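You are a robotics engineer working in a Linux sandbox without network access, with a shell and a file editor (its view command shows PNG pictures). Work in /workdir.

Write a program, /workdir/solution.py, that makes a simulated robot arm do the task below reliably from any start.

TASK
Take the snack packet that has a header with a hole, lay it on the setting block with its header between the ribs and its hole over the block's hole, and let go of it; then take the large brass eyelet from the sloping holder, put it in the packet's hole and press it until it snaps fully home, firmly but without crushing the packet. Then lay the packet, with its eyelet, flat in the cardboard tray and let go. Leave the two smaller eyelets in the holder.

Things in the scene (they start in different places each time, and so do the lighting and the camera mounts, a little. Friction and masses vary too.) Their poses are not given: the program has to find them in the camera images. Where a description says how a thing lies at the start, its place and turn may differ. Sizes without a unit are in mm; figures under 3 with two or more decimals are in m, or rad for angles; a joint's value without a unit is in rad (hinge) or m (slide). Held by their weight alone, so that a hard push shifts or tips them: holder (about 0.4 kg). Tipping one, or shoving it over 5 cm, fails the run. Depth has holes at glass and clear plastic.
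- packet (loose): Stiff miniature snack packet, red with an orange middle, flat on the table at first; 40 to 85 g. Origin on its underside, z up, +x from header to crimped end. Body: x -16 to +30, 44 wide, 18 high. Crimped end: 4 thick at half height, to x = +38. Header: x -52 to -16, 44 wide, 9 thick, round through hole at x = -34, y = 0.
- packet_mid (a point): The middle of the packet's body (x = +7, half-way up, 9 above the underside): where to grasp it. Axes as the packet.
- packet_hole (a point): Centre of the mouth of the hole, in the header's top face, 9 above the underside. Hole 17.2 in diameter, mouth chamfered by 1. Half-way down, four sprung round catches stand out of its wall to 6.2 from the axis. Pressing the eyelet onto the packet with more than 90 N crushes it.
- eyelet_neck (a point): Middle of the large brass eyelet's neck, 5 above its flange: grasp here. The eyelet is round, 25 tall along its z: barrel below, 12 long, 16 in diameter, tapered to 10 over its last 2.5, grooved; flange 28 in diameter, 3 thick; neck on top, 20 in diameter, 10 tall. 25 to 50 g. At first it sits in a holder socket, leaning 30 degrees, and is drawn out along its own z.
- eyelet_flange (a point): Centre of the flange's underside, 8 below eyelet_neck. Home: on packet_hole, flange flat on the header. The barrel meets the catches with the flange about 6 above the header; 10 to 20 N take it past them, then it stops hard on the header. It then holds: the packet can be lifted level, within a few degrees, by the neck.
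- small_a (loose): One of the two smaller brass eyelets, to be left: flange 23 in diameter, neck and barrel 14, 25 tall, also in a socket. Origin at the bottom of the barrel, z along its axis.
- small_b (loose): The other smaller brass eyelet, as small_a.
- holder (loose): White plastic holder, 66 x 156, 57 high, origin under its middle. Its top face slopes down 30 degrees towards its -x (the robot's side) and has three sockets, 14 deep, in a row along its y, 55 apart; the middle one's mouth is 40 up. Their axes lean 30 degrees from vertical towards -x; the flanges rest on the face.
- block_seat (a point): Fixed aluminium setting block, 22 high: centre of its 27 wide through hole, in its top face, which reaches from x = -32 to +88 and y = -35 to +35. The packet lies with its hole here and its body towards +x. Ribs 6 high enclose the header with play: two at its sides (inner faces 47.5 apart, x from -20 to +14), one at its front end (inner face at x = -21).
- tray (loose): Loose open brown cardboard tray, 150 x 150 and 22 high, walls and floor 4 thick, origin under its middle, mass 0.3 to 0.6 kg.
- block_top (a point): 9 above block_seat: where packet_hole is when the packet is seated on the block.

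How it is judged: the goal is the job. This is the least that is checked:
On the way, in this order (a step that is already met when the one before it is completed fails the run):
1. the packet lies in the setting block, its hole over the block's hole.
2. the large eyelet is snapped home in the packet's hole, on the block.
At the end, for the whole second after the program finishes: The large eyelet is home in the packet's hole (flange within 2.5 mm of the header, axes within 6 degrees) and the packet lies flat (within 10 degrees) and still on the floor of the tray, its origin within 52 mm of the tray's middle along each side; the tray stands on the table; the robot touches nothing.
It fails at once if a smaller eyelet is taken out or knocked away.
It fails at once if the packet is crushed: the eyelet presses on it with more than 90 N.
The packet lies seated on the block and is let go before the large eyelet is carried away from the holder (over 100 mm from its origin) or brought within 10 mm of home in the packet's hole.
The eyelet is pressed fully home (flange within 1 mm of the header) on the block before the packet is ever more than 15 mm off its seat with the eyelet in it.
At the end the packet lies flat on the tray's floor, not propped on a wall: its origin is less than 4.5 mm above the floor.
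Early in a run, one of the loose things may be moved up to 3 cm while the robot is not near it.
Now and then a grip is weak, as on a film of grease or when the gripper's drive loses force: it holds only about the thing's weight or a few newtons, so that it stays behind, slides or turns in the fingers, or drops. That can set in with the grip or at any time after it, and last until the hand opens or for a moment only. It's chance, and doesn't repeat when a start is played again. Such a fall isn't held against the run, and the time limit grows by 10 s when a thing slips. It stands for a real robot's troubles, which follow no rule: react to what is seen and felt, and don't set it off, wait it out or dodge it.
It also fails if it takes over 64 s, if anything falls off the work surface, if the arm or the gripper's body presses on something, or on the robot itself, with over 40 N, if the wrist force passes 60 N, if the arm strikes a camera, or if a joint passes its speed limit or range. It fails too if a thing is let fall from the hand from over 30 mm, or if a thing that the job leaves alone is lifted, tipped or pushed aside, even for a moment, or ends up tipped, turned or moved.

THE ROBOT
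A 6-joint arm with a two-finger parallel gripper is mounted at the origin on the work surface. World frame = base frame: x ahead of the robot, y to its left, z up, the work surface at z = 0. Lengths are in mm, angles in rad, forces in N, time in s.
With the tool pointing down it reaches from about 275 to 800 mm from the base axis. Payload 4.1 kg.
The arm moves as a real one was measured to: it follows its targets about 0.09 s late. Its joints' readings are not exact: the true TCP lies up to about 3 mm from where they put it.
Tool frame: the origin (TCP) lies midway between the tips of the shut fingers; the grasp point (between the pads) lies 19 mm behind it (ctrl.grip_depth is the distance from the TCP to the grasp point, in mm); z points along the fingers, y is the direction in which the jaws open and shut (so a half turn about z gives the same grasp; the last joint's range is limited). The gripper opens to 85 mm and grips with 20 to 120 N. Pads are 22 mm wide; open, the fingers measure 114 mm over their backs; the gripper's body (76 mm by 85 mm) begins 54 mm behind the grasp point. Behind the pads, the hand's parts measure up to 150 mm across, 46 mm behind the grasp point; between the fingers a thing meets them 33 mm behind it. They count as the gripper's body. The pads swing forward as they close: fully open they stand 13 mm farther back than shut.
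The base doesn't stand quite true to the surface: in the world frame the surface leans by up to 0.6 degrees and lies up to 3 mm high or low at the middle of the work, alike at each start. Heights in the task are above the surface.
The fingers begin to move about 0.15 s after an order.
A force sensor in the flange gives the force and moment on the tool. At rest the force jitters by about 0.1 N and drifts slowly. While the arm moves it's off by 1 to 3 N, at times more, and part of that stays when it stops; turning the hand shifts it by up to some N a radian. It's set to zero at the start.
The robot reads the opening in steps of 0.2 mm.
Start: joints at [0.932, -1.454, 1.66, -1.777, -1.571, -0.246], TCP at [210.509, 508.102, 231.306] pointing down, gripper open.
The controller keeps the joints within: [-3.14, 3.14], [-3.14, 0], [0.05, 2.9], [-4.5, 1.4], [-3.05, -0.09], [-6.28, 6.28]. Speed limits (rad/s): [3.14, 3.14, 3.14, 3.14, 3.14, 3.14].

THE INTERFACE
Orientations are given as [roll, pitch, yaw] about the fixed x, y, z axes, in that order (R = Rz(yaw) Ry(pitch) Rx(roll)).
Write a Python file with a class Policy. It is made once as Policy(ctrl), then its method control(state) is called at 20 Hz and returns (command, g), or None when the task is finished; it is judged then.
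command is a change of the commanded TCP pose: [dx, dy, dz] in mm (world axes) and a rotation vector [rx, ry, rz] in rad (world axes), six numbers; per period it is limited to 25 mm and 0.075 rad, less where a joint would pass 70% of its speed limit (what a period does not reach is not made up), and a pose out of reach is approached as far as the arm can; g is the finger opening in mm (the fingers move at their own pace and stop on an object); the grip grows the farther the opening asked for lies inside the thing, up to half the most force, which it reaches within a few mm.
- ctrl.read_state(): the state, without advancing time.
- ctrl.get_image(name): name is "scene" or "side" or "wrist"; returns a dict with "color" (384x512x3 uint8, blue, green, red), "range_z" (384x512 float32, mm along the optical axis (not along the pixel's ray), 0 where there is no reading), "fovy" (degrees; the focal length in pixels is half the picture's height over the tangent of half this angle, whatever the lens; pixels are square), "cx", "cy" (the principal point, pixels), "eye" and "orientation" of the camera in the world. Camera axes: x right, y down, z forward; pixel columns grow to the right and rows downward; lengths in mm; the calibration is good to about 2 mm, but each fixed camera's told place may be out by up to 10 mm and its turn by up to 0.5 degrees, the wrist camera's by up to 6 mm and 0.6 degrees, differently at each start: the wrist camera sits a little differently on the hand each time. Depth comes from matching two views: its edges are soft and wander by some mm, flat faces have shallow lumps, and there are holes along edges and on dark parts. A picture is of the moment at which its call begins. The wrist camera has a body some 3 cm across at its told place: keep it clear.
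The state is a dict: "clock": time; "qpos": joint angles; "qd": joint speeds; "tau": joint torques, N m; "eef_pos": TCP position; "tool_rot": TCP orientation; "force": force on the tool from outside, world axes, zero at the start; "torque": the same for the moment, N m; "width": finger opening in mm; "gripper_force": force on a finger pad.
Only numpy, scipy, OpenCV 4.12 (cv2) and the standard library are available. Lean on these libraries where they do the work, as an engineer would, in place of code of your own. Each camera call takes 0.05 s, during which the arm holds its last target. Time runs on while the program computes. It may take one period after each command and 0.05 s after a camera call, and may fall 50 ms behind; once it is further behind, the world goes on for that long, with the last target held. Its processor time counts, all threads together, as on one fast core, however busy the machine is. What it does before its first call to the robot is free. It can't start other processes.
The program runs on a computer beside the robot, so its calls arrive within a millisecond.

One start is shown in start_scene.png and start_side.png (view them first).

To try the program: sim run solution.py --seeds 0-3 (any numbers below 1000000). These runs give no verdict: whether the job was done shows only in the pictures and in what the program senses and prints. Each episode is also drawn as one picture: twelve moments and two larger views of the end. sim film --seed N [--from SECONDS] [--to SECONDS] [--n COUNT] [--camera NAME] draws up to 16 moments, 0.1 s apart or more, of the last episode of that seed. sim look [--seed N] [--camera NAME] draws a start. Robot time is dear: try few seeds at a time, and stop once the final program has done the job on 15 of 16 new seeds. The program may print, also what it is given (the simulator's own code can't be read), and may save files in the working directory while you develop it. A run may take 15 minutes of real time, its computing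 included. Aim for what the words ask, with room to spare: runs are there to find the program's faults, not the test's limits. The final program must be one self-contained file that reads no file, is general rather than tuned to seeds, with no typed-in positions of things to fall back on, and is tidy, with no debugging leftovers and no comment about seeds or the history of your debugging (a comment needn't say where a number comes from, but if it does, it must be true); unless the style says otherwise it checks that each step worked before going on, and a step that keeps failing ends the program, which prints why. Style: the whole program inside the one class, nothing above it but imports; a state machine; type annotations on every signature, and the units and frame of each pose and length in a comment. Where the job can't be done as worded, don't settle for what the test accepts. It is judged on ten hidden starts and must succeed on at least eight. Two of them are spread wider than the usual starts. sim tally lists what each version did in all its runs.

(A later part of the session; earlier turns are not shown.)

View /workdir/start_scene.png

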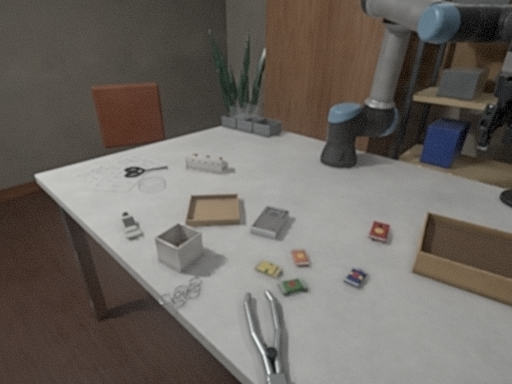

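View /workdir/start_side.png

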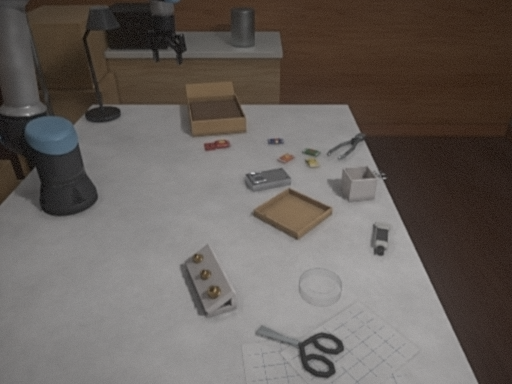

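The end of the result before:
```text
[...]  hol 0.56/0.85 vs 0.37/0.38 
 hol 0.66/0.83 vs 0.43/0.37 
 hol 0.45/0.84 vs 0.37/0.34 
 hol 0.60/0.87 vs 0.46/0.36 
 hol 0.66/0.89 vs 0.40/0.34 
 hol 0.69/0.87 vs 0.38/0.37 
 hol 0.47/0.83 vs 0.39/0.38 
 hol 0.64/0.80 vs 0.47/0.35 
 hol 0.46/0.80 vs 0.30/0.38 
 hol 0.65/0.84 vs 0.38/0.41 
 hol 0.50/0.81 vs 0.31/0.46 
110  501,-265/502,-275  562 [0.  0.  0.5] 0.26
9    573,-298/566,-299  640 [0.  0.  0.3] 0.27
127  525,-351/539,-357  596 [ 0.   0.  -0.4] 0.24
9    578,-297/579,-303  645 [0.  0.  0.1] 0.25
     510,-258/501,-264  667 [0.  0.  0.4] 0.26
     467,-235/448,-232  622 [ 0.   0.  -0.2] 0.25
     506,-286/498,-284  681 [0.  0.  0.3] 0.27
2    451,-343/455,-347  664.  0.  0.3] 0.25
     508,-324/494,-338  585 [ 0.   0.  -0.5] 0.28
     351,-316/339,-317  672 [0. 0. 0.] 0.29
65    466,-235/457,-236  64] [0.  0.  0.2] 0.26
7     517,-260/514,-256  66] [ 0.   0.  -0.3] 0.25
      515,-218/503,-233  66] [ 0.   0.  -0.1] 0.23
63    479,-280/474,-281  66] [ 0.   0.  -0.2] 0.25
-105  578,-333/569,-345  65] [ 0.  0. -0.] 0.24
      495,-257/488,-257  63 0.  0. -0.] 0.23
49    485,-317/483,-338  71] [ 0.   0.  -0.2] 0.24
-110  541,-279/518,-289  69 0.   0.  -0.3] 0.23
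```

```bash
cd /workdir; cat -n solution.py | sed -n 1,420p
```

```bash
cd /workdir; cat -n solution.py | sed -n '421,760p'
```

```bash
cd /workdir; cat -n solution.py | sed -n '761,$p'; awk 'length>120{print FILENAME": "FNR}' solution.py
```

```text
     1	from dataclasses import dataclass
     2	from typing import Any, Callable, Generator, Optional
     3	
     4	import cv2
     5	import numpy as np
     6	from scipy.optimize import least_squares
     7	from scipy.spatial import cKDTree
     8	from scipy.spatial.transform import Rotation
     9	
    10	
    11	class Policy:
    12	    """Seats a packet on a block, snaps an eyelet into it and lays it in a tray.
    13	
    14	    A state machine: each state is a generator that yields one command per period
    15	    and returns the next state. Lengths are in mm, angles in rad, forces in N and
    16	    times in s. A pose is a 4x4 matrix, in the world frame unless said otherwise.
    17	    """
    18	
    19	    Command = tuple[np.ndarray, float]  # TCP step (mm, rad; world axes), opening (mm)
    20	    Steps = Generator[Command, None, Any]
    21	
    22	    class Stop(Exception):
    23	        """The job cannot go on."""
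    24	
    25	    class Dropped(Exception):
    26	        """The carried thing has left the fingers."""
    27	
    28	    @dataclass
    29	    class View:
    30	        """One picture and the camera that took it."""
    31	
    32	        colour: np.ndarray  # white-balanced blue, green, red
    33	        depth: np.ndarray  # mm along the optical axis, 0 where unknown
    34	        points: np.ndarray  # mm, world frame, per pixel
    35	        height: np.ndarray  # mm above the table, NaN where unknown
    36	        camera: np.ndarray  # camera pose (mm), world frame
    37	        focal: float  # pixels
    38	        centre: np.ndarray  # principal point, pixels
    39	
    40	    PERIOD = 0.05  # s
    41	    MAX_TRIES = 5
    42	
    43	    # Shapes as unions of upright prisms with rounded corners, mm in the thing's own frame:
    44	    # middle x, half length, half width, corner radius, bore radius, bottom z, top z.
    45	    PACKET = np.array([[-34, 18, 22, 0, 0, 0, 9], [7, 23, 22, 4, 0, 4, 14],
    46	                       [7, 20, 19, 4, 0, 0, 18], [34, 4, 22, 0, 0, 7, 11]], float)
    47	    BLOCK = np.array([[28, 60, 35, 0, 0, -22, 0]], float)  # origin at block_seat
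    48	    EYELET = np.array([[0, 14, 14, 14, 4.3, 0, 3], [0, 10, 10, 10, 4.3, 0, 13],  # origin at eyelet_flange
    49	                       [0, 8, 8, 8, 4.3, -9.5, 13], [0, 6, 6, 6, 4.3, -11.7, 13]], float)
    50	    PACKET_HOLE = (-34.0, 0.0, 9.0)  # mm, packet frame
    51	    PACKET_GRASP = (0.0, 0.0, 1.5)  # TCP, near the centre of mass, mm, packet frame
    52	    NECK_GRASP = (0.0, 0.0, 4.5)  # TCP, just clear of the flange, mm, eyelet frame
    53	    PACKET_WIDTH, NECK_WIDTH, FLANGE_WIDTH = 44.0, 20.0, 28.0  # mm
    54	    PACKET_OPENING, EYELET_OPENING, FULL_OPENING = 54.0, 38.0, 85.0  # mm
    55	    FINGER_MARK = np.array([6.3, 0.0, -9.9])  # midpoint of the open tips' outline, mm, tool frame
    56	
    57	    TRAVEL_HEIGHT = 100.0  # TCP, mm, world frame
    58	    HOVER = 50.0  # mm behind a grasp, for the last look
    59	    MAX_LEAN = np.radians(45)  # of the hand from upright
    60	    SPEED, ACCELERATION = 450.0, 1400.0  # mm/s, mm/s^2
    61	    TURN_SPEED, TURN_ACCELERATION = 1.4, 5.0  # rad/s, rad/s^2
    62	    FEEL_SPEED = 9.0  # mm/s
    63	    REST_FORCE, PRESS_FORCE = 4.0, 30.0  # N
    64	
    65	    def __init__(self, ctrl: Any) -> None:
    66	        self.ctrl = ctrl
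    67	        self.state: dict[str, Any] = {}
    68	        self.target = np.eye(4)  # commanded TCP pose (mm), world frame
    69	        self.stride = np.zeros(6)  # last commanded step (mm, rad), world axes
    70	        self.opening = self.FULL_OPENING  # commanded, mm
    71	        self.held_width: Optional[float] = None  # mm, while a thing is carried
    72	        self.mount_fix = np.eye(4)  # correction of the wrist camera's pose (mm), camera frame
    73	        self.white: dict[str, np.ndarray] = {}
    74	        self.tries: dict[str, int] = {}
    75	        # Latest poses of the things (mm), world frame.
    76	        self.packet, self.block, self.holder = np.eye(4), np.eye(4), np.eye(4)
    77	        self.eyelet, self.tray = np.eye(4), np.eye(4)
    78	        self.grasp = np.eye(4)  # planned TCP pose (mm), world frame
    79	        self.in_hand = np.eye(4)  # pose of the carried thing (mm), tool frame
    80	        self.spot = np.zeros(3)  # where to lay a fallen eyelet, mm, world frame
    81	        self.tray_measured = False
    82	        self.eyelet_taken = False  # it may have left its socket
    83	        self.eyelet_set = False  # it has been seen home in the packet
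    84	        self.machine = self._run()
    85	
    86	    def control(self, state: dict[str, Any]) -> Optional[Command]:
    87	        self.state = state
    88	        return next(self.machine, None)
    89	
    90	    # ---------------------------------------------------------------- states
    91	
    92	    def _run(self) -> Steps:
    93	        self.target = self._tcp()
    94	        state: Optional[Callable[[], Policy.Steps]] = self._survey
    95	        try:
    96	            while state is not None:
    97	                state = yield from state()
    98	        except self.Stop as reason:
    99	            print(f"Stopped at {self.state['clock']:.1f} s: {reason}")
   100	        else:
   101	            print(f"Done at {self.state['clock']:.1f} s")
   102	
   103	    def _attempt(self, step: str, limit: int = MAX_TRIES) -> None:
   104	        """Counts a try at a step and gives up after too many."""
   105	        self.tries[step] = self.tries.get(step, 0) + 1
   106	        if self.tries[step] > limit:
   107	            raise self.Stop(f"could not {step} in {limit} tries")
   108	
   109	    def _survey(self) -> Steps:
   110	        """Finds everything roughly and calibrates the wrist camera's mount."""
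   111	        self._attempt("find the things and the fingertips")
   112	        views = [self._view("scene"), self._view("side")]
   113	        found = [self._search(views, thing) for thing in ("packet", "block", "holder", "tray")]
   114	        yield from self._hold(1)
   115	        if any(pose is None for pose in found) or not self._calibrate(self._view("wrist")):
   116	            yield from self._move(self._shift(self.target, (30.0, -60.0, 0.0)))
   117	            return self._survey
   118	        self.packet, self.block, self.holder, self.tray = found
   119	        self.block = self._outward(self.block) @ self._pose((-28, 0, 22))
   120	        return self._measure_block
   121	
   122	    def _measure_block(self) -> Steps:
   123	        """Measures the block from straight above, with the hand turned as it will be there."""
   124	        self._attempt("measure the block")
   125	        yield from self._travel(self._facing(self.block, (55, 8, 75)))
   126	        block = self._fit_block(self._view("wrist"))
   127	        if block is None:
   128	            self.block = self._shift(self.block, (0, 0, 25))  # for a wider view
   129	            return self._measure_block
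   130	        moved = np.linalg.norm((block - self.block)[:3, 3])
   131	        self.block = block
   132	        return self._measure_block if moved > 20 else self._find_packet
   133	
   134	    def _find_packet(self) -> Steps:
   135	        """Looks for the packet where it was last seen, or else with the fixed cameras."""
   136	        self._attempt("find the packet")
   137	        self.opening = self.FULL_OPENING
   138	        yield from self._travel(self._overlook(self.packet[:3, 3], 145.0))
   139	        packet = self._fit_packet(self._view("wrist"))
   140	        if packet is None:
   141	            self.packet = self._relocate("packet", self.packet)
   142	            return self._find_packet
   143	        if self._tilt(packet) > self.MAX_LEAN:
   144	            raise self.Stop("the packet has landed on its side or its back and cannot be turned over")
   145	        self.packet = packet
   146	        return self._inspect_packet
   147	
   148	    def _inspect_packet(self) -> Steps:
   149	        """Measures the packet from close by and decides from how it lies what comes next."""
   150	        self.opening = self.PACKET_OPENING
   151	        yield from self._travel(self._back(self._packet_grasps()[0], self.HOVER))
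   152	        view = self._view("wrist")
   153	        packet = self._fit_packet(view)
   154	        if packet is None:
   155	            return self._find_packet
   156	        moved = np.linalg.norm((packet - self.packet)[:3, 3])
   157	        self.packet = packet
   158	        if self.eyelet_set and self._in_tray(packet):
   159	            if not self._is_home(self._fit_eyelet(view, self._hole())):
   160	                raise self.Stop("the packet lies in the tray but its eyelet is not seen home")
   161	            return None
   162	        if not self.eyelet_set and self._seated(packet):
   163	            return self._check_eyelet if self.eyelet_taken else self._find_eyelet
   164	        if moved > 10.0:
   165	            self._attempt("see the packet lie still")
   166	            return self._inspect_packet
   167	        self._plan_packet_grasp(view)
   168	        return self._pick_packet
   169	
   170	    def _pick_packet(self) -> Steps:
   171	        """Grasps the packet's body with its header towards the camera."""
   172	        self._attempt("pick up and place the packet")
   173	        yield from self._move(self._back(self.grasp, 28.0), self.grasp, speed=120.0)
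   174	        if not (yield from self._grip(self.PACKET_WIDTH, self.packet)):
   175	            yield from self._release(self.PACKET_OPENING, self.HOVER)
   176	            return self._inspect_packet
   177	        return self._lay_in_tray if self.eyelet_set else self._seat_packet
   178	
   179	    def _seat_packet(self) -> Steps:
   180	        """Carries the packet to the block, lowers it between the ribs and lets go."""
   181	        try:
   182	            yield from self._set_down(self.block @ self._pose((-self.PACKET_HOLE[0], 0, 0)))
   183	        except self.Dropped:
   184	            return self._lose_packet
   185	        return self._inspect_packet
   186	
   187	    def _measure_tray(self) -> Steps:
   188	        """Measures the tray from above."""
   189	        self._attempt("measure the tray")
   190	        self.opening = self.FULL_OPENING
   191	        yield from self._travel(self._overlook(self.tray[:3, 3], 165.0))
   192	        tray = self._search([self._view("wrist")], "tray")
   193	        if tray is None:
   194	            self.tray = self._relocate("tray", self.tray)
   195	            return self._measure_tray
   196	        moved = np.linalg.norm((tray - self.tray)[:2, 3])
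   197	        self.tray, self.tray_measured = tray, moved < 25.0
   198	        return self._check_eyelet if self.tray_measured else self._measure_tray
   199	
   200	    def _lay_in_tray(self) -> Steps:
   201	        """Carries the packet to the tray, lays it in the middle and lets go."""
   202	        middle = self._pose(self.tray[:3, 3], (0, 0, self._yaw(self.target) + np.pi))
   203	        try:
   204	            yield from self._set_down(middle @ self._pose((7, 0, 6)))  # on the floor and the barrel's tip
   205	        except self.Dropped:
   206	            return self._lose_packet
   207	        return self._inspect_packet
   208	
   209	    def _lose_packet(self) -> Steps:
   210	        """Stops the empty hand and expects the packet below it."""
   211	        print(f"The packet slipped at {self.state['clock']:.1f} s")
   212	        self.packet = self._tcp() @ self.in_hand
   213	        yield from self._brake()
   214	        yield from self._release(self.PACKET_OPENING, 0.0)
   215	        return self._find_packet
   216	
   217	    def _find_eyelet(self) -> Steps:
   218	        """Picks out the large eyelet from above the holder."""
   219	        self._attempt("find the large eyelet")
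   220	        self.opening = self.EYELET_OPENING
   221	        above = self._facing(self._outward(self.holder), (30, -10, 170))
   222	        yield from self._travel(above)
   223	        eyelet = self._fit_socketed(self._view("wrist"))
   224	        if eyelet is None:
   225	            self.holder = self._relocate("holder", self.holder)
   226	            return self._find_eyelet
   227	        self.eyelet = eyelet
   228	        return self._inspect_socket
   229	
   230	    def _inspect_socket(self) -> Steps:
   231	        """Measures the large eyelet along its axis from close by."""
   232	        yield from self._move(self._back(self._facing(self.eyelet, self.NECK_GRASP), self.HOVER), speed=250.0)
   233	        eyelet = self._fit_socketed(self._view("wrist"))
   234	        if eyelet is None or np.linalg.norm((eyelet - self.eyelet)[:3, 3]) > 10.0:
   235	            return self._find_fallen if self.eyelet_taken else self._find_eyelet
   236	        self.eyelet = eyelet
   237	        self.grasp = self._facing(eyelet, self.NECK_GRASP)
   238	        return self._pick_eyelet
   239	
   240	    def _pick_eyelet(self) -> Steps:
   241	        """Grasps the eyelet's neck and, unless it is in the packet's hole, draws it out."""
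   242	        self._attempt("pick up the eyelet")
   243	        yield from self._move(self._back(self.grasp, 25.0), self.grasp, speed=120.0)
   244	        self.eyelet_taken = True
   245	        try:
   246	            if (yield from self._grip(self.NECK_WIDTH, self.eyelet)):
   247	                if self._in_hole(self.eyelet):
   248	                    return self._press_eyelet
   249	                yield from self._move(self._back(self.grasp, 22.0), speed=70.0)
   250	                return self._carry_eyelet
   251	        except self.Dropped:
   252	            print(f"The eyelet stayed behind at {self.state['clock']:.1f} s")
   253	        yield from self._release(self.EYELET_OPENING, 25.0)
   254	        at_holder = np.linalg.norm((self.eyelet - self.holder)[:2, 3]) < 110 and self._tilt(self.eyelet) < 0.6
   255	        return self._inspect_socket if at_holder else self._find_fallen
   256	
   257	    def _carry_eyelet(self) -> Steps:
   258	        """Carries the eyelet to the packet and lines it up over the hole by sight."""
   259	        try:
   260	            yield from self._travel(self._holding(self._shift(self._hole(), (0, 0, 24))))
   261	            eyelet = self._fit_eyelet(self._view("wrist"), self._tcp() @ self.in_hand)
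   262	            if eyelet is not None:
   263	                self.in_hand = np.linalg.inv(self._tcp()) @ eyelet
   264	            yield from self._move(self._holding(self._shift(self._hole(), (0, 0, 14))), speed=60.0)
   265	        except self.Dropped:
   266	            return self._lose_eyelet
   267	        return self._press_eyelet
   268	
   269	    def _press_eyelet(self) -> Steps:
   270	        """Presses the eyelet past the catches on to the header, harder at each try, and lets go."""
   271	        self._attempt("press the eyelet home")
   272	        force = self.PRESS_FORCE + 4.0 * (self.tries["press the eyelet home"] - 1)
   273	        try:
   274	            yield from self._push(force, self._holding(self._hole())[2, 3] - 9.0)
   275	        except self.Dropped:
   276	            return self._lose_eyelet
   277	        yield from self._release(self.EYELET_OPENING, 18.0)
   278	        return self._check_eyelet if self.tray_measured else self._measure_tray
   279	
   280	    def _check_eyelet(self) -> Steps:
   281	        """Checks that the flange lies on the header of the seated packet."""
   282	        self.opening = self.PACKET_OPENING
   283	        yield from self._travel(self._back(self._packet_grasps()[0], self.HOVER))
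   284	        view = self._view("wrist")
   285	        packet = self._fit_packet(view)
   286	        if packet is None:
   287	            return self._find_packet
   288	        self.packet = packet
   289	        eyelet = self._fit_eyelet(view, self._hole())
   290	        if self._is_home(eyelet):
   291	            if not self.tray_measured:
   292	                return self._measure_tray
   293	            self.eyelet_set = True
   294	            self.tries.clear()
   295	            self._plan_packet_grasp(view)
   296	            return self._pick_packet
   297	        self.eyelet = self._hole()
   298	        if self._seated(packet) or (eyelet is not None and self._in_hole(eyelet)):
   299	            return self._find_fallen
   300	        return self._inspect_packet
   301	
   302	    def _lose_eyelet(self) -> Steps:
   303	        """Stops the empty hand and expects the eyelet below it."""
   304	        print(f"The eyelet slipped at {self.state['clock']:.1f} s")
   305	        self.eyelet = self._tcp() @ self.in_hand
   306	        yield from self._brake()
   307	        yield from self._release(self.EYELET_OPENING, 0.0)
   308	        return self._find_fallen
   309	
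   310	    def _find_fallen(self) -> Steps:
   311	        """Looks for the loose eyelet around where it was last, from higher at each try."""
   312	        self.opening = self.FULL_OPENING
   313	        for height in (190.0, 280.0, 370.0):
   314	            yield from self._travel(self._overlook(self.eyelet[:3, 3], height))
   315	            eyelet = self._fit_loose(self._view("wrist"), self.eyelet[:3, 3], 2 * height)
   316	            if eyelet is not None:
   317	                self.eyelet = eyelet
   318	                return self._inspect_fallen
   319	        raise self.Stop("could not find the fallen eyelet")
   320	
   321	    def _inspect_fallen(self) -> Steps:
   322	        """Measures the loose eyelet from close by, checks that it lies still and plans its grasp."""
   323	        self._attempt("get at the fallen eyelet", 2 * self.MAX_TRIES)
   324	        self.opening = self.FULL_OPENING
   325	        yield from self._travel(self._overlook(self.eyelet[:3, 3], self.TRAVEL_HEIGHT))
   326	        view = self._view("wrist")
   327	        eyelet, packet = self._fit_loose(view, self.eyelet[:3, 3], 70.0), self._fit_packet(view)
   328	        if eyelet is None:
   329	            return self._find_fallen
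   330	        if packet is not None and np.linalg.norm((packet - self.packet)[:3, 3]) < 10.0:
   331	            self.packet = packet  # the fall may have nudged it
   332	        self.eyelet, self.opening = eyelet, self.EYELET_OPENING
   333	        by_neck = self._free_grasp(view, self._neck_grasps(), self.opening)
   334	        if not by_neck:
   335	            if not self._free_grasp(view, self._flange_grasps(), self.opening):
   336	                raise self.Stop("there is no room for the fingers at the fallen eyelet")
   337	            self.spot = self._free_spot()
   338	        yield from self._travel(self._back(self.grasp, self.HOVER))
   339	        again = self._fit_eyelet(self._view("wrist"), eyelet)
   340	        if again is None or np.linalg.norm((again - eyelet)[:3, 3]) > 4.0 or again[:3, 2] @ eyelet[:3, 2] < 0.98:
   341	            return self._inspect_fallen
   342	        shift = (again - eyelet)[:3, 3]  # mm, world frame
   343	        self.grasp = self._shift(self.grasp, shift)
   344	        jaws = self.grasp[:3, 1] @ eyelet[:3, :3]  # eyelet frame
   345	        self.eyelet = self._shift(eyelet, shift) @ self._pose(turn=(0, 0, np.arctan2(-jaws[0], jaws[1])))
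   346	        return self._pick_eyelet if by_neck else self._turn_eyelet
   347	
   348	    def _turn_eyelet(self) -> Steps:
   349	        """Takes the eyelet by its flange and lays it on a free spot with its neck turned upwards."""
   350	        yield from self._move(self._back(self.grasp, 30.0), self.grasp, speed=100.0)
   351	        if not (yield from self._grip(self.FLANGE_WIDTH, self.eyelet)):
   352	            yield from self._release(self.EYELET_OPENING, 30.0)
   353	            return self._inspect_fallen
   354	        # The hand leans across the arm's reach, where the wrist has room either way.
   355	        across = np.arctan2(self.spot[1], self.spot[0]) + np.pi / 2
   356	        across += np.pi * (np.cos(across - self._yaw(self.target)) > 0)
   357	        self.eyelet = self._euler_pose(self.spot + (0, 0, 22), np.array([0, np.radians(55), across]))
   358	        try:
   359	            yield from self._travel(self._holding(self.eyelet))
   360	            yield from self._push(self.REST_FORCE, self.target[2, 3] - 18.0)
   361	        except self.Dropped:
   362	            return self._lose_eyelet
   363	        yield from self._release(self.EYELET_OPENING, 30.0)
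   364	        return self._inspect_fallen
   365	
   366	    def _set_down(self, rest: np.ndarray) -> Steps:
   367	        """Lowers the held packet until it bears at the pose rest (mm, world frame) and lets go."""
   368	        yield from self._travel(self._holding(self._shift(rest, (0, 0, 55))))
   369	        for _ in range(2):
   370	            packet = self._fit_packet(self._view("wrist"))
   371	            if packet is not None:
   372	                self.in_hand = np.linalg.inv(self._tcp()) @ packet
   373	            if self._tilt(self.target @ self.in_hand) < 0.08:
   374	                break
   375	            yield from self._move(self._holding(self._shift(rest, (0, 0, 55))))
   376	        goal = self._holding(rest)
   377	        sag = 55.0 * np.sin(self._tilt(goal @ self.in_hand))  # mm that an end hangs low
   378	        yield from self._move(*[self._shift(goal, (0, 0, z + sag)) for z in (20, 8)], speed=120.0)
   379	        yield from self._push(self.REST_FORCE, goal[2, 3] - 15.0)
   380	        yield from self._release(self.PACKET_OPENING, self.HOVER)
   381	        self.packet = rest
   382	
   383	    # ---------------------------------------------------------------- grasps and checks
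   384	
   385	    def _packet_grasps(self) -> list[np.ndarray]:
   386	        """TCP poses (mm, world frame) on the packet's body, best first."""
   387	        packet = self._level(self.packet) @ self._pose(self.PACKET_GRASP)
   388	        return [self._facing(packet, (x, 0, z)) for z in (0, 6) for x in (0, 8, 16, -6)]
   389	
   390	    def _rolls(self) -> list[np.ndarray]:
   391	        """The eyelet's pose (mm, world frame) turned about its axis to where the jaws can lie nearly level."""
   392	        if self.MAX_LEAN < self._tilt(self.eyelet) < np.radians(150):
   393	            return [self.eyelet]
   394	        rolls = [self.eyelet @ self._pose(turn=(0, 0, roll)) for roll in np.arange(8) * np.pi / 4]
   395	        return sorted(rolls, key=lambda roll: -roll[:3, 1] @ self.target[:3, 1])
   396	
   397	    def _neck_grasps(self) -> list[np.ndarray]:
   398	        """TCP poses (mm, world frame) on the loose eyelet's neck, most nearly along its axis first."""
   399	        skews = np.maximum(self._tilt(self.eyelet) - np.radians([44, 35, 25]), 0.0)
   400	        skews = skews[skews < np.radians(36)] if skews[0] > 0 else [0.0]
   401	        return [self._facing(roll @ self._pose((0, 0, self.NECK_GRASP[2] + 8 * np.sin(skew)), (0, -skew, 0)))
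   402	                for skew in skews for roll in self._rolls()]
   403	
   404	    def _flange_grasps(self) -> list[np.ndarray]:
   405	        """TCP poses (mm, world frame) across the loose eyelet's flange, leaning to the neck's side first."""
   406	        return [self._facing(roll @ self._pose((0, 0, 1.5), (0, -skew, 0)), (0, 0, -5))
   407	                for skew in self._tilt(self.eyelet) - np.radians([29, 15, 0, -20]) for roll in self._rolls()]
   408	
   409	    def _free_grasp(self, view: View, grasps: list[np.ndarray], opening: float) -> bool:
   410	        """Plans the first TCP pose (mm, world frame) with room for the hand, opening (mm) wide, if any."""
   411	        hand = self._apply(np.linalg.inv(self._tcp()), view.points)[..., 2] < 8
   412	        usable = (cv2.dilate(hand.astype(np.uint8), np.ones((21, 21))) == 0) & (view.depth > 0)
   413	        points = view.points[::2, ::2][usable[::2, ::2]]
   414	        for grasp in grasps:
   415	            x, y, z = self._apply(np.linalg.inv(grasp), points).T  # mm, tool frame
   416	            out = np.abs(y) - opening / 2
   417	            fingers = (np.abs(x) < 11) & (z < -1.5) & (out > 0) & (out < np.clip(-0.8 * z - 8, 8, 45))
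   418	            body = (np.abs(x) < 42) & (z < -60) & (np.abs(y) < 60)
   419	            wrist = np.linalg.norm(self._back(grasp, 300.0)[:2, 3])  # mm from the base axis
   420	            if np.sum(fingers | body) < 20 and -grasp[2, 2] > np.cos(self.MAX_LEAN) and 270 < wrist < 800:
```

```text
   421	                self.grasp = grasp
   422	                return True
   423	        return False
   424	
   425	    def _plan_packet_grasp(self, view: View) -> None:
   426	        if not self._free_grasp(view, self._packet_grasps(), self.PACKET_OPENING):
   427	            raise self.Stop("there is no room for the fingers at the packet")
   428	
   429	    def _free_spot(self) -> np.ndarray:
   430	        """The bare place on the table (mm, world frame), in easy reach, that is nearest to the eyelet."""
   431	        views = [self._view("scene"), self._view("side")]
   432	        taken = np.concatenate([view.points[(view.height > 7) & (view.height < 80)] for view in views])[:, :2]
   433	        taken = taken[np.linalg.norm(taken - self.eyelet[:2, 3], axis=1) > 40]
   434	        spots = self.eyelet[:2, 3] + 20.0 * (np.indices((25, 25)).reshape(2, -1).T - 12)
   435	        spots = spots[np.abs(np.linalg.norm(spots, axis=1) - 450) < 110]
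   436	        spots = spots[cKDTree(taken).query(spots, k=[5])[0][:, 0] > 85]
   437	        if len(spots) == 0:
   438	            raise self.Stop("there is no free spot on which to turn the eyelet")
   439	        nearest = spots[np.argmin(np.linalg.norm(spots - self.eyelet[:2, 3], axis=1))]
   440	        return np.append(nearest, self.block[2, 3] + self.BLOCK[0, 5])
   441	
   442	    def _holding(self, thing: np.ndarray) -> np.ndarray:
   443	        """The TCP pose that puts the held thing at a pose (mm, world frame), as far as the hand may lean."""
   444	        node = self._coordinates(thing @ np.linalg.inv(self.in_hand), 0.0)
   445	        node[4:] *= min(1.0, self.MAX_LEAN / max(np.linalg.norm(node[4:]), 1e-9))
   446	        tcp = self._from_coordinates(node)
   447	        return self._shift(tcp, (thing - tcp @ self.in_hand)[:3, 3])
   448	
   449	    def _hole(self) -> np.ndarray:
   450	        """The pose of packet_hole (mm, world frame)."""
   451	        place = self._apply(self.packet, np.array(self.PACKET_HOLE))
   452	        return self._shift(self._level(self.packet), place - self.packet[:3, 3])
   453	
   454	    def _seated(self, packet: np.ndarray) -> bool:
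   455	        """Whether a packet pose (mm, world frame) is flat on the block with hole over hole."""
   456	        hole = np.linalg.inv(self.block) @ packet @ self._pose(self.PACKET_HOLE)
   457	        off = hole[:3, 3] - (0, 0, self.PACKET_HOLE[2])  # mm, block frame
   458	        return bool(np.hypot(*off[:2]) < 2.8 and abs(off[2]) < 2.5 and self._tilt(hole) < 0.05
   459	                    and abs(self._yaw(hole)) < 0.1)
   460	
   461	    def _in_hole(self, eyelet: np.ndarray) -> bool:
   462	        """Whether an eyelet pose (mm, world frame) has its barrel in the packet's hole."""
   463	        off = np.linalg.inv(self._hole()) @ eyelet
   464	        return bool(np.hypot(*off[:2, 3]) < 4.0 and off[2, 3] < 9.0 and self._tilt(off) < 0.15)
   465	
   466	    def _is_home(self, eyelet: Optional[np.ndarray]) -> bool:
   467	        """Whether an eyelet pose (mm, world frame) has its flange on the header."""
   468	        return eyelet is not None and self._in_hole(eyelet) and (eyelet - self._hole())[2, 3] < 1.5
   469	
   470	    def _in_tray(self, packet: np.ndarray) -> bool:
   471	        """Whether a packet pose (mm, world frame) is flat on the tray's floor."""
   472	        off = np.linalg.inv(self.tray) @ packet
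   473	        return bool(np.abs(off[:2, 3]).max() < 40.0 and off[2, 3] < 11.0 and self._tilt(off) < 0.1)
   474	
   475	    # ---------------------------------------------------------------- motion
   476	
   477	    def _step(self, target: np.ndarray) -> Steps:
   478	        """Commands a TCP pose (mm, world frame) for one period and watches the grip."""
   479	        turn = Rotation.from_matrix(target[:3, :3] @ self.target[:3, :3].T).as_rotvec()
   480	        self.stride = np.concatenate([target[:3, 3] - self.target[:3, 3], turn])
   481	        self.target = target
   482	        yield self.stride, self.opening
   483	        if self.held_width is not None and self.state["width"] < self.held_width - 6.0:
   484	            self.held_width = None
   485	            raise self.Dropped
   486	
   487	    def _brake(self) -> Steps:
   488	        """Brings an interrupted move to a smooth stop."""
   489	        stride = self.stride * (1, 1, self.stride[2] > 0, 1, 1, 1)  # never farther down
   490	        for share in (0.75, 0.5, 0.25):
   491	            turned = self._pose(turn=share * stride[3:]) @ self.target
   492	            turned[:3, 3] = self.target[:3, 3] + share * stride[:3]
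   493	            yield from self._step(turned)
   494	
   495	    def _hold(self, periods: int) -> Steps:
   496	        for _ in range(periods):
   497	            yield from self._step(self.target)
   498	
   499	    def _settle(self) -> Steps:
   500	        """Waits for the arm to come to rest."""
   501	        yield from self._hold(2)
   502	        for _ in range(10):
   503	            if np.abs(self.state["qd"]).max() < 0.012:
   504	                break
   505	            yield from self._hold(1)
   506	
   507	    def _move(self, *poses: np.ndarray, speed: float = SPEED) -> Steps:
   508	        """Moves through TCP poses (mm, world frame) at up to speed (mm/s) and checks that it arrives."""
   509	        for _ in range(self.MAX_TRIES):
   510	            for node in self._trajectory(poses, speed):
   511	                yield from self._step(self._from_coordinates(node))
   512	            yield from self._settle()
   513	            error = np.linalg.inv(self._tcp()) @ self.target
   514	            if np.linalg.norm(error[:3, 3]) < 1.0 and Rotation.from_matrix(error[:3, :3]).magnitude() < 0.006:
   515	                return
   516	            yield from self._hold(2)
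   517	            self.target, poses = self._tcp(), poses[-1:]
   518	        raise self.Stop("the arm does not reach its target")
   519	
   520	    def _trajectory(self, poses: tuple[np.ndarray, ...], speed: float) -> np.ndarray:
   521	        """One row of _coordinates per period through TCP poses (mm, world frame), corners rounded."""
   522	        nodes = [self._coordinates(self.target, self.state["qpos"][0] - self.state["qpos"][5])]
   523	        for pose in poses:
   524	            nodes.append(self._coordinates(pose, nodes[-1][3]))
   525	        care = 1.0 if self.held_width is None else 0.6
   526	        rates = [np.zeros(6)]
   527	        overlap = 1
   528	        for start, end in zip(nodes, nodes[1:]):
   529	            leg = end - start
   530	            length, angle = np.linalg.norm(leg[:3]), np.linalg.norm(leg[3:])
   531	            if length < 0.02 and angle < 1e-4:
   532	                continue
   533	            swing = np.arctan2(end[1], end[0]) - np.arctan2(start[1], start[0])  # of the base joint
   534	            squared = max(length / self.ACCELERATION, angle / self.TURN_ACCELERATION) / care
   535	            cruise = max(length / min(speed, care * self.SPEED), angle / self.TURN_SPEED,
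   536	                         abs(leg[3] - swing) / 1.8, np.sqrt(squared))
   537	            boxes = [int(np.ceil(time / self.PERIOD)) for time in (cruise, max(squared / cruise, 0.1))]
   538	            profile = np.convolve(*[np.ones(n) / n for n in boxes])
   539	            first = len(rates) - min(overlap, boxes[1] - 1)
   540	            rates += [np.zeros(6) for _ in range(first + len(profile) - len(rates))]
   541	            for i, share in enumerate(profile):
   542	                rates[first + i] += share * leg
   543	            overlap = boxes[1] - 1
   544	        return nodes[0] + np.cumsum(rates, axis=0)
   545	
   546	    def _travel(self, goal: np.ndarray) -> Steps:
   547	        """Moves to a TCP pose (mm, world frame) over the things on the table."""
   548	        start = self.target
   549	        near = np.linalg.norm((goal - start)[:2, 3]) < 45.0 and start[:3, 0] @ goal[:3, 0] > 0.98
   550	        level = max(start[2, 3], goal[2, 3]) if near and self.held_width is None else self.TRAVEL_HEIGHT
   551	        yield from self._move(*[self._shift(end, (0, 0, max(level - end[2, 3], 0.0))) for end in (start, goal)], goal)
   552	
   553	    def _coordinates(self, pose: np.ndarray, near_yaw: float) -> np.ndarray:
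   554	        """A TCP pose as x, y, z (mm, world frame), yaw and two tilts (rad).
   555	
   556	        The yaw is the one nearest to near_yaw that the last joint can reach.
   557	        """
   558	        tilt = Rotation.align_vectors([pose[:3, 2]], [[0, 0, -1]])[0]
   559	        ahead = tilt.inv().apply(pose[:3, 0])
   560	        yaws = np.arctan2(ahead[1], ahead[0]) + 2 * np.pi * np.arange(-2, 3)
   561	        base = np.arctan2(pose[1, 3], pose[0, 3]) - 0.3
   562	        yaws = yaws[np.abs(base - yaws) < 6.0]
   563	        return np.array([*pose[:3, 3], yaws[np.argmin(np.abs(yaws - near_yaw))], *tilt.as_rotvec()[:2]])
   564	
   565	    def _from_coordinates(self, node: np.ndarray) -> np.ndarray:
   566	        """The TCP pose (mm, world frame) for what _coordinates gives."""
   567	        return (self._pose(node[:3], (*node[4:], 0)) @ self._pose(turn=(0, 0, node[3]))
   568	                @ self._pose(turn=(np.pi, 0, 0)))
   569	
   570	    def _push(self, force: float, floor: float) -> Steps:
   571	        """Pushes down with force (N), then eases off; the TCP stays above floor (mm, world frame)."""
   572	        zero = self.state["force"].copy()
   573	        limit = self.FEEL_SPEED * self.PERIOD  # mm
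   574	        steady = 0
   575	        while steady < 3 and self.target[2, 3] > floor:
   576	            felt = self.state["force"] - zero
   577	            down = limit if felt[2] < 1.5 else np.clip(0.02 * (force - felt[2]), -limit, limit)
   578	            give = 0.01 * (felt[:2] - np.clip(felt[:2], -4.0, 4.0))
   579	            steady = steady + 1 if felt[2] > 0.85 * force else 0
   580	            yield from self._step(self._shift(self.target, (*give, -down)))
   581	        for _ in range(20):
   582	            load = self.state["force"][2] - zero[2]
   583	            if load < self.REST_FORCE + 2.0:
   584	                break
   585	            yield from self._step(self._shift(self.target, (0, 0, min(0.02 * load, limit))))
   586	
   587	    def _grip(self, width: float, thing: np.ndarray) -> Steps:
   588	        """Shuts the fingers on a thing (pose in mm, world frame); tells if they hold its width (mm) firmly."""
   589	        self.opening = width - 15.0
   590	        yield from self._fingers_still()
   591	        gripped = width - 6.0 < self.state["width"] < width + 3.0 and self.state["gripper_force"] > 20.0
   592	        self.held_width = self.state["width"] if gripped else None
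   593	        self.in_hand = np.linalg.inv(self._tcp()) @ thing
   594	        return gripped
   595	
   596	    def _release(self, opening: float, retreat: float) -> Steps:
   597	        """Opens the fingers to opening (mm) and draws the hand back by retreat (mm)."""
   598	        self.held_width = None
   599	        self.opening = opening
   600	        yield from self._fingers_still()
   601	        yield from self._move(self._back(self.target, retreat), speed=250.0)
   602	
   603	    def _fingers_still(self) -> Steps:
   604	        yield from self._hold(4)
   605	        widths = [self.state["width"]]
   606	        while len(widths) < 40 and (len(widths) < 4 or np.ptp(widths[-3:]) > 0.3):
   607	            yield from self._hold(1)
   608	            widths.append(self.state["width"])
   609	
   610	    # ---------------------------------------------------------------- poses
   611	
   612	    @staticmethod
   613	    def _pose(place: Any = (0, 0, 0), turn: Any = (0, 0, 0)) -> np.ndarray:
   614	        """A pose from a place (mm) and a rotation vector (rad), both in the parent frame."""
   615	        pose = np.eye(4)
   616	        pose[:3, :3] = cv2.Rodrigues(np.array(turn, float))[0]
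   617	        pose[:3, 3] = place
   618	        return pose
   619	
   620	    @staticmethod
   621	    def _apply(pose: np.ndarray, points: np.ndarray) -> np.ndarray:
   622	        """Points (mm) in a pose's own frame, given in its parent frame."""
   623	        return points @ pose[:3, :3].T + pose[:3, 3]
   624	
   625	    @staticmethod
   626	    def _yaw(pose: np.ndarray) -> float:
   627	        return float(np.arctan2(pose[1, 0], pose[0, 0]))
   628	
   629	    @staticmethod
   630	    def _tilt(pose: np.ndarray) -> float:
   631	        return float(np.arccos(np.clip(pose[2, 2], -1.0, 1.0)))
   632	
   633	    def _euler_pose(self, place: np.ndarray, angles: np.ndarray) -> np.ndarray:
   634	        """A pose from a place (mm, world frame) and roll, pitch and yaw."""
   635	        return self._pose(place, Rotation.from_euler("xyz", angles).as_rotvec())
   636	
   637	    def _tcp(self) -> np.ndarray:
   638	        """The measured TCP pose (mm, world frame)."""
   639	        return self._euler_pose(self.state["eef_pos"], self.state["tool_rot"])
   640	
   641	    def _shift(self, pose: np.ndarray, offset: Any) -> np.ndarray:
   642	        """A pose moved by offset (mm, world frame)."""
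   643	        return self._pose(offset) @ pose
   644	
   645	    def _back(self, pose: np.ndarray, distance: float) -> np.ndarray:
   646	        """A TCP pose drawn back along the fingers by distance (mm)."""
   647	        return pose @ self._pose((0, 0, -distance))
   648	
   649	    def _facing(self, thing: np.ndarray, place: Any = (0, 0, 0)) -> np.ndarray:
   650	        """The TCP pose at place (mm, thing's frame): fingers along its -z, camera on its -x side."""
   651	        return thing @ self._pose(place, (0, np.pi, 0))
   652	
   653	    def _level(self, pose: np.ndarray) -> np.ndarray:
   654	        """A pose (mm, world frame) set upright if it nearly is."""
   655	        return self._pose(pose[:3, 3], (0, 0, self._yaw(pose))) if self._tilt(pose) < 0.06 else pose
   656	
   657	    def _outward(self, pose: np.ndarray) -> np.ndarray:
   658	        """A pose (mm, world frame) or its half turn, whichever has +x away from the robot."""
   659	        return pose @ self._pose(turn=(0, 0, np.pi * (pose[:2, 0] @ pose[:2, 3] < 0)))
   660	
   661	    def _overlook(self, place: np.ndarray, height: float) -> np.ndarray:
   662	        """The upright TCP pose at height (mm, world frame) that has place (mm, world frame) in view."""
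   663	        above = self._pose((*place[:2], height), (0, 0, self._yaw(self.target) + np.pi))
   664	        return self._facing(above, (30, -10, 0))
   665	
   666	    # ---------------------------------------------------------------- vision
   667	
   668	    def _view(self, name: str) -> View:
   669	        """Takes a picture and works out where each pixel lies."""
   670	        image = self.ctrl.get_image(name)
   671	        depth = image["range_z"]
   672	        focal = depth.shape[0] / 2 / np.tan(np.radians(image["fovy"]) / 2)
   673	        camera = self._euler_pose(image["eye"], image["orientation"])
   674	        if name == "wrist":
   675	            camera = camera @ self.mount_fix
   676	        rows, cols = np.indices(depth.shape, dtype=np.float32)
   677	        local = cv2.merge([(cols - np.float32(image["cx"])) * depth / np.float32(focal),
   678	                           (rows - np.float32(image["cy"])) * depth / np.float32(focal), depth])
   679	        points = cv2.transform(local, camera[:3])
   680	        points[depth == 0] = np.nan
   681	        sample = points[::5, ::5].reshape(-1, 3)
   682	        sample = sample[(np.abs(sample[:, 2]) < 20) & (np.hypot(sample[:, 0], sample[:, 1]) < 850)]
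   683	        place, normal = self._plane(sample) if len(sample) > 200 else (np.zeros(3), np.eye(3)[2])
   684	        height = points @ normal.astype(np.float32) - np.float32(place @ normal)
   685	        colour = cv2.GaussianBlur(image["color"].astype(np.float32), (0, 0), 0.8)
   686	        if name not in self.white:
   687	            table = np.median(colour[::5, ::5][np.abs(height[::5, ::5]) < 2.0], axis=0)
   688	            self.white[name] = table.mean() / table
   689	        return self.View(colour * self.white[name], depth, points, height, camera, focal,
   690	                         np.array([image["cx"], image["cy"]]))
   691	
   692	    @staticmethod
   693	    def _plane(points: np.ndarray) -> tuple[np.ndarray, np.ndarray]:
   694	        """A place (mm, world frame) and the upward normal of the plane that most points lie in."""
   695	        terms = np.column_stack([points[:, :2], np.ones(len(points))]).astype(float)
   696	        keep = np.ones(len(points), bool)
   697	        for share in (80, 70, 60, 50, 50, 50):
   698	            slope = np.linalg.lstsq(terms[keep], points[keep, 2], rcond=None)[0]
   699	            miss = np.abs(points[:, 2] - terms @ slope)
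   700	            keep = miss <= max(np.percentile(miss, share), 1.2)
   701	        normal = np.array([-slope[0], -slope[1], 1.0])
   702	        return points[keep].mean(axis=0, dtype=float), normal / np.linalg.norm(normal)
   703	
   704	    def _calibrate(self, view: View) -> bool:
   705	        """Corrects the wrist camera's told pose from where it sees the open fingertips."""
   706	        near = ((view.depth > 0) & (view.depth < 175)).astype(np.uint8)
   707	        near = cv2.morphologyEx(near, cv2.MORPH_CLOSE, np.ones((5, 5)))
   708	        bright, last = view.colour[..., 2], near.shape[1] - 1
   709	        left = self._fingertip(bright, near[:, :220])
   710	        right = self._fingertip(bright[:, ::-1], near[:, :220:-1])
   711	        if left is None or right is None:
   712	            return False
   713	        tips = np.array([left, (last - right[0], right[1])]) - view.centre  # pixels
   714	        span = tips[1] - tips[0]
   715	        seen = np.append(tips.mean(axis=0), view.focal) * self.state["width"] / np.linalg.norm(span)
   716	        expected = self._apply(np.linalg.inv(view.camera) @ self._tcp(), self.FINGER_MARK)
   717	        roll = np.arctan2(span[1], span[0])
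   718	        if np.linalg.norm(expected - seen) > 12.0 or abs(roll) > 0.025:
   719	            return False
   720	        self.mount_fix = self._pose(expected, (0, 0, -roll)) @ self._pose(-seen)
   721	        return True
   722	
   723	    @staticmethod
   724	    def _fingertip(bright: np.ndarray, finger: np.ndarray) -> Optional[tuple[float, float]]:
   725	        """Column of the inner edge and row of the end of the finger that enters from the left."""
   726	        top = int(np.argmax(finger.sum(axis=1) > 8))
   727	        columns = np.nonzero(finger[top + 10:top + 50].sum(axis=0) > 5)[0]
   728	        if top < 10 or len(columns) == 0 or columns[-1] < 24:
   729	            return None
   730	        first = columns[-1] - 12
   731	        strip = bright[top + 25:top + 55, first:first + 24]
   732	        dark, light = strip[:, :4].mean(axis=1)[:, None], strip[:, -4:].mean(axis=1)[:, None]
   733	        if np.median(light - dark) < 15:
   734	            return None
   735	        cover = np.clip(2 * (light - strip) / np.maximum(light - dark, 1) - 0.5, 0, 1)
   736	        column = np.sort(cover.sum(axis=1))[-10:].mean() + first - 0.5
   737	        fall = -np.diff(bright[top - 10:top + 16, round(column) - 10:round(column) - 6].mean(axis=1))
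   738	        around = np.argmax(fall[2:-2]) + np.arange(5)
   739	        return column, top - 9.5 + np.average(around, weights=np.maximum(fall[around], 1e-3))
   740	
   741	    @staticmethod
   742	    def _red(view: View) -> np.ndarray:
   743	        """The pixels of the packet's red, cut at half the nearby strength."""
   744	        blue, green, red = cv2.split(view.colour)
   745	        strength = red - green - 1.5 * np.abs(green - blue)
   746	        return ((strength > 0.025 * (blue + green + red) + 3)
   747	                & (strength > 0.45 * cv2.dilate(strength, np.ones((7, 7)))))
   748	
   749	    @staticmethod
   750	    def _brass(view: View) -> np.ndarray:
   751	        """The pixels of brass colour, cut at half the nearby strength."""
   752	        blue, green, red = cv2.split(view.colour)
   753	        strength = (green - blue) / (green + blue + 40)
   754	        return ((strength > 0.045) & (strength > 0.45 * cv2.dilate(strength, np.ones((5, 5))))
   755	                & (red > green) & (red - green < 2.5 * (green - blue)))
   756	
   757	    def _search(self, views: list[View], thing: str) -> Optional[np.ndarray]:
   758	        """The rough pose (mm, world frame) of the middle of a thing's footprint, up to a half turn."""
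   759	        best_score, best = 0.3, None
   760	        for view in views:
```

```text
   761	            blue, green, red = cv2.split(view.colour)
   762	            brown = red - blue > 0.07 * (blue + green + red) + 2
   763	            height = view.height
   764	            if thing == "packet":
   765	                mask, size = self._red(view) & (height > 2) & (height < 80), (84.0, 44.0)
   766	            elif thing == "block":
   767	                mask, size = ~brown & (height > 14) & (height < 32), (120.0, 70.0)
   768	            elif thing == "holder":
   769	                cardboard = np.zeros(brown.shape, np.uint8)
   770	                for blob in self._blobs(view, brown & (height > 26) & (height < 150), 4000.0):
   771	                    cardboard |= cv2.dilate(blob.astype(np.uint8), np.ones((15, 15)))
   772	                mask, size = (cardboard == 0) & (height > 26) & (height < 66), (56.0, 156.0)
   773	            else:
   774	                mask, size = brown & (height > -5) & (height < 28), (150.0, 150.0)
   775	            radius = np.hypot(view.points[..., 0], view.points[..., 1])
   776	            mask &= (radius > 230) & (radius < 900) & (view.points[..., 0] > 100)
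   777	            if mask.sum() < 20:
   778	                continue
   779	            score, pose = self._match_rectangle(view.points[mask][:, :2], size)
   780	            if score > best_score:
   781	                table = (view.points[..., 2] - height)[mask]
   782	                nearest = np.argmin(np.linalg.norm(view.points[mask][:, :2] - pose[:2, 3], axis=1))
   783	                best_score, best = score, self._shift(pose, (0, 0, table[nearest]))
   784	        return best
   785	
   786	    def _relocate(self, thing: str, last: np.ndarray) -> np.ndarray:
   787	        """A thing's rough pose (mm, world frame) by the fixed cameras, or last if they do not see it."""
   788	        rough = self._search([self._view("scene"), self._view("side")], thing)
   789	        return last if rough is None else rough
   790	
   791	    def _match_rectangle(self, spots: np.ndarray, size: tuple[float, float]) -> tuple[float, np.ndarray]:
   792	        """Score and pose (mm, world frame) of the rectangle of size (mm) that spots (mm) fill best."""
   793	        cell = 4.0  # mm
   794	        reach = int((np.hypot(*size) / 2 + 14) / cell)
   795	        corner = spots.min(axis=0) - 5 * cell
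   796	        cells = np.round((spots - corner) / cell).astype(int)
   797	        grid = np.zeros(cells.max(axis=0)[::-1] + 6, np.float32)
   798	        grid[cells[:, 1], cells[:, 0]] = 1
   799	        grid = cv2.morphologyEx(grid, cv2.MORPH_CLOSE, np.ones((3, 3)))
   800	        y, x = (np.indices((2 * reach + 1,) * 2) - reach) * cell
   801	        best_score, best = -1.0, np.eye(4)
   802	        for yaw in np.arange(0, np.pi / 2 if size[0] == size[1] else np.pi, np.pi / 24):
   803	            outside = np.maximum(np.abs(x * np.cos(yaw) + y * np.sin(yaw)) - size[0] / 2,
   804	                                 np.abs(y * np.cos(yaw) - x * np.sin(yaw)) - size[1] / 2)
   805	            inner, ring = outside < 0, (outside > 3) & (outside < 14)
   806	            kernel = inner / inner.sum() - ring / ring.sum()
   807	            _, score, _, peak = cv2.minMaxLoc(cv2.filter2D(grid, -1, kernel, borderType=cv2.BORDER_CONSTANT))
   808	            if score > best_score:
   809	                best_score, best = score, self._pose((*(corner + np.array(peak) * cell), 0), (0, 0, yaw))
   810	        return best_score, best
   811	
   812	    @staticmethod
   813	    def _blobs(view: View, mask: np.ndarray, least: float, most: float = np.inf) -> list[np.ndarray]:
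   814	        """A mask's patches whose area (mm^2) is between least and most, largest first."""
   815	        joined = cv2.morphologyEx(mask.astype(np.uint8), cv2.MORPH_CLOSE, np.ones((5, 5)))
   816	        count, labels, stats, _ = cv2.connectedComponentsWithStats(joined)
   817	        blobs = []
   818	        for label in range(1, count):
   819	            if stats[label, cv2.CC_STAT_AREA] > 60:
   820	                blob = labels == label
   821	                depths = view.depth[blob & (view.depth > 0)]
   822	                area = blob.sum() * (np.median(depths) / view.focal) ** 2 if len(depths) > 30 else 0.0
   823	                if least <= area <= most:
   824	                    blobs.append((area, blob))
   825	        return [blob for _, blob in sorted(blobs, key=lambda entry: -entry[0])]
   826	
   827	    def _fit(self, view: View, shape: np.ndarray, guess: np.ndarray, blob: np.ndarray,
   828	             stiffness: Any = (0.0,) * 6) -> tuple[float, np.ndarray]:
   829	        """Fits a shape to a blob's outline and depth, starting at guess (mm, world frame).
   830	
   831	        Returns how well they agree (0 to 1) and the pose (mm, world frame).
   832	        stiffness ties the pose to guess: per mm and per rad, about the shape's own axes.
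   833	        """
   834	        contours = cv2.findContours(blob.astype(np.uint8), cv2.RETR_EXTERNAL, cv2.CHAIN_APPROX_NONE)[0]
   835	        outline = np.concatenate(contours)[:, 0]
   836	        distance = self._apply(np.linalg.inv(view.camera), guess[:3, 3])[2]  # mm
   837	        outline = outline[np.all((outline > 1) & (outline < np.array(blob.shape[::-1]) - 2), axis=1)]
   838	        outline = (outline[::len(outline) // 160 + 1] - view.centre) / view.focal
   839	        core = cv2.erode(blob.astype(np.uint8), np.ones((7, 7))) > 0
   840	        surface = view.points[core & (view.depth > 0)].astype(float)
   841	        surface = surface[::len(surface) // 250 + 1]
   842	        if len(outline) < 20 or len(surface) < 20:
   843	            return 0.0, guess
   844	        angles = np.arange(64) * np.pi / 32
   845	        rays = np.column_stack([np.cos(angles), np.sin(angles)])
   846	        rims = np.array([[(x + np.sign(c) * (a - r) + r * c, np.sign(s) * (b - r) + r * s, z)
   847	                          for c, s in rays[1::2] for z in (low, high)] for x, a, b, r, _, low, high in shape])
   848	        to_camera = np.linalg.inv(view.camera)
   849	        # Outline normals are counted from the guess's x axis, so that straight edges have theirs.
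   850	        ends = self._apply(to_camera @ guess, np.array([[0.0, 0, 0], [10.0, 0, 0]]))
   851	        along = np.diff(ends[:, :2] / ends[:, 2:], axis=0)[0]
   852	        angles = np.arange(120) * np.pi / 60 + np.arctan2(along[1], along[0])
   853	        normals = np.array([np.cos(angles), np.sin(angles)])
   854	        outline_reach = outline @ normals
   855	
   856	        def misses(change: np.ndarray) -> np.ndarray:
   857	            pose = guess @ self._pose(change[:3], change[3:])
   858	            seen = self._apply(to_camera @ pose, rims)
   859	            support = ((seen[..., :2] / seen[..., 2:]) @ normals).max(axis=1)
   860	            edge = (outline_reach - support[:, None]).max(axis=2).min(axis=0) + 0.5 / view.focal
   861	            face = self._distance(shape, (surface - pose[:3, 3]) @ pose[:3, :3])
   862	            return np.concatenate([edge * distance, face, np.repeat(change * stiffness, 10)])
   863	
   864	        change = np.zeros(6)
   865	        for scale in (3.0, 0.6):  # mm
   866	            change = least_squares(misses, change, loss="cauchy", f_scale=scale, ftol=1e-3, max_nfev=12,
   867	                                   x_scale=[1, 1, 1, 0.03, 0.03, 0.03]).x
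   868	        pose = guess @ self._pose(change[:3], change[3:])
   869	        sight = surface - view.camera[:3, 3]
   870	        sight *= 1.5 / np.linalg.norm(sight, axis=1, keepdims=True)  # mm
   871	        before, behind = (self._distance(shape, self._apply(np.linalg.inv(pose), surface + step))
   872	                          for step in (-sight, sight))
   873	        on_outline = np.mean(np.abs(misses(change)[:len(outline)]) < 1.2)
   874	        on_surface = np.mean((before > 0) & (behind < 0))
   875	        return float(on_outline + on_surface) / 2, pose
   876	
   877	    @staticmethod
   878	    def _distance(shape: np.ndarray, points: np.ndarray) -> np.ndarray:
   879	        """Signed distance (mm) from a shape's surface of points (mm, shape's frame)."""
   880	        x, half_x, half_y, radius, bore, low, high = shape.T[..., None]
   881	        u, v = np.abs(points[:, 0] - x) - half_x + radius, np.abs(points[:, 1]) - half_y + radius
   882	        side = np.hypot(np.maximum(u, 0), np.maximum(v, 0)) + np.minimum(np.maximum(u, v), 0) - radius
   883	        side = np.where(bore > 0, np.maximum(side, bore - np.hypot(points[:, 0] - x, points[:, 1])), side)
   884	        end = np.maximum(low - points[:, 2], points[:, 2] - high)
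   885	        outside = np.hypot(np.maximum(side, 0), np.maximum(end, 0))
   886	        return (outside + np.minimum(np.maximum(side, end), 0)).min(axis=0)
   887	
   888	    def _fit_block(self, view: View) -> Optional[np.ndarray]:
   889	        """The pose of block_seat (mm, world frame)."""
   890	        rough = self._search([view], "block")
   891	        if rough is None:
   892	            return None
   893	        local = self._apply(np.linalg.inv(rough), view.points)  # mm, from the footprint's middle
   894	        low = view.height < 12
   895	        sunk = [np.sum(low & (np.hypot(local[..., 0] - x, local[..., 1]) < 14)) for x in (-28, 28)]
   896	        guess = rough @ self._pose(turn=(0, 0, np.pi * np.argmax(sunk))) @ self._pose((-28, 0, 22))
   897	        around = (np.abs(local[..., 0]) < 70) & (np.abs(local[..., 1]) < 45)
   898	        blobs = self._blobs(view, around & (view.height > 11) & (view.height < 35), 4000.0)
   899	        if not blobs or max(sunk) < 30:
   900	            return None
   901	        score, pose = self._fit(view, self.BLOCK, guess, blobs[0])
   902	        return self._level(pose) if score > 0.7 and self._tilt(pose) < 0.03 else None
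   903	
   904	    def _fit_packet(self, view: View) -> Optional[np.ndarray]:
   905	        """The packet's pose (mm, world frame)."""
   906	        for blob in self._blobs(view, self._red(view), 900.0)[:2]:
   907	            spots = view.points[blob & (view.depth > 0)].astype(float)
   908	            spots = spots[np.linalg.norm(spots - np.median(spots, axis=0), axis=1) < 55]
   909	            middle = spots.mean(axis=0)
   910	            length, _, up = np.linalg.eigh(np.cov(spots.T))[1].T[::-1]
   911	            up = up * np.sign(up @ (view.camera[:3, 3] - middle))
   912	            fits = []
   913	            for top in (up, -up):
   914	                for ahead in (length, -length):
   915	                    guess = self._pose(middle)
   916	                    guess[:3, :3] = np.column_stack([ahead, np.cross(top, ahead), top])
   917	                    origin = self._pose((9, 0, -12), (0, 0.1, 0)) if top is up else self._pose((7, 0, 0))
   918	                    fits.append(self._fit(view, self.PACKET, guess @ origin, blob))
   919	                score, pose = max(fits, key=lambda fit: fit[0])
   920	                if score > 0.75:
   921	                    break
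   922	            if score > 0.62:
   923	                return pose
   924	        return None
   925	
   926	    def _fit_socketed(self, view: View) -> Optional[np.ndarray]:
   927	        """The pose (mm, world frame) of the large eyelet in its socket, +x up the slope."""
   928	        brass = self._brass(view)
   929	        plain = view.points[::2, ::2][cv2.dilate(brass.astype(np.uint8), np.ones((9, 9)))[::2, ::2] == 0]
   930	        best_score, best = 0.62, None
   931	        for blob in self._blobs(view, brass & ~(view.height < 25), 300.0, 1100.0)[:4]:
   932	            place = np.nanmedian(view.points[blob], axis=0)  # mm, world frame
   933	            around = plain[np.linalg.norm(plain - place, axis=1) < 32]
   934	            if len(around) < 100:
   935	                continue
   936	            face, axis = self._plane(around)
   937	            slope = np.arccos(axis[2])
   938	            if abs(slope - np.radians(30)) < 0.1:
   939	                guess = self._euler_pose(place - axis * ((place - face) @ axis),
   940	                                         np.array([0, -slope, np.arctan2(-axis[1], -axis[0])]))
   941	                score, pose = self._fit(view, self.EYELET, guess, blob, (0, 0, 3, 300, 300, 300))
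   942	                if score > best_score:
   943	                    best_score, best = score, pose
   944	        return best
   945	
   946	    def _fit_eyelet(self, view: View, guess: np.ndarray) -> Optional[np.ndarray]:
   947	        """The pose (mm, world frame) of the large eyelet near guess (mm, world frame)."""
   948	        far = np.linalg.norm(view.points - guess[:3, 3].astype(np.float32), axis=2) > 26
   949	        blobs = self._blobs(view, self._brass(view) & ~far & ~(view.height < 7), 120.0, 1100.0)
   950	        if not blobs:
   951	            return None
   952	        score, pose = self._fit(view, self.EYELET, guess, blobs[0], (0, 0, 0, 1, 1, 30))
   953	        return pose if score > 0.55 else None
   954	
   955	    def _fit_loose(self, view: View, place: np.ndarray, reach: float) -> Optional[np.ndarray]:
   956	        """The pose (mm, world frame) of the large eyelet lying anyhow within reach (mm) of place.
   957	
   958	        place is in mm, world frame. The pose's y is level and its +x on the lower side.
   959	        """
   960	        mask = (self._brass(view) & ~(view.height < 7)).astype(np.uint8)
   961	        wall = int(7.0 * view.focal / view.camera[2, 3]) + 1  # pixels; thicker than the tray's walls
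   962	        mask = cv2.morphologyEx(mask, cv2.MORPH_CLOSE, np.ones((5, 5)))
   963	        mask = cv2.morphologyEx(mask, cv2.MORPH_OPEN, cv2.getStructuringElement(cv2.MORPH_ELLIPSE, (wall, wall)))
   964	        spots = []
   965	        for blob in self._blobs(view, mask, 280.0, 1100.0):
   966	            top = np.nanmedian(view.points[blob], axis=0)  # mm, world frame
   967	            relief = np.ptp(np.nanpercentile(view.height[blob], (10, 95)))  # mm; printed discs have none
   968	            if relief > 5.0 and np.linalg.norm((top - place)[:2]) < reach:
   969	                spots.append((top, blob))
   970	        spots.sort(key=lambda spot: np.linalg.norm((spot[0] - place)[:2]))
   971	        starts = [(0, 0), (180, 0)] + [(tilt, 72 * i + tilt) for tilt in (28, 58, 112, 150) for i in range(5)]
   972	        best_score, best = 0.7, None
   973	        for top, blob in spots[:5]:
   974	            if best_score > 0.78:
   975	                break
   976	            sight = top - view.camera[:3, 3]
   977	            middle = top + 9.0 * sight / np.linalg.norm(sight)
   978	            for tilt, yaw in starts:
   979	                guess = self._euler_pose(middle, np.radians([0, tilt, yaw]))
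   980	                score, pose = self._fit(view, self.EYELET, guess, blob, (0, 0, 0, 0, 0, 30))
   981	                if score > best_score:
   982	                    best_score, best = score, pose
   983	        if best is None:
   984	            return None
   985	        upright = abs(best[2, 2]) > 0.985
   986	        yaw = self._yaw(self.target) + np.pi if upright else np.arctan2(best[1, 2], best[0, 2])
   987	        tilt = np.pi * (best[2, 2] < 0) if upright else self._tilt(best)
   988	        return self._euler_pose(best[:3, 3], np.array([0, tilt, yaw]))
```

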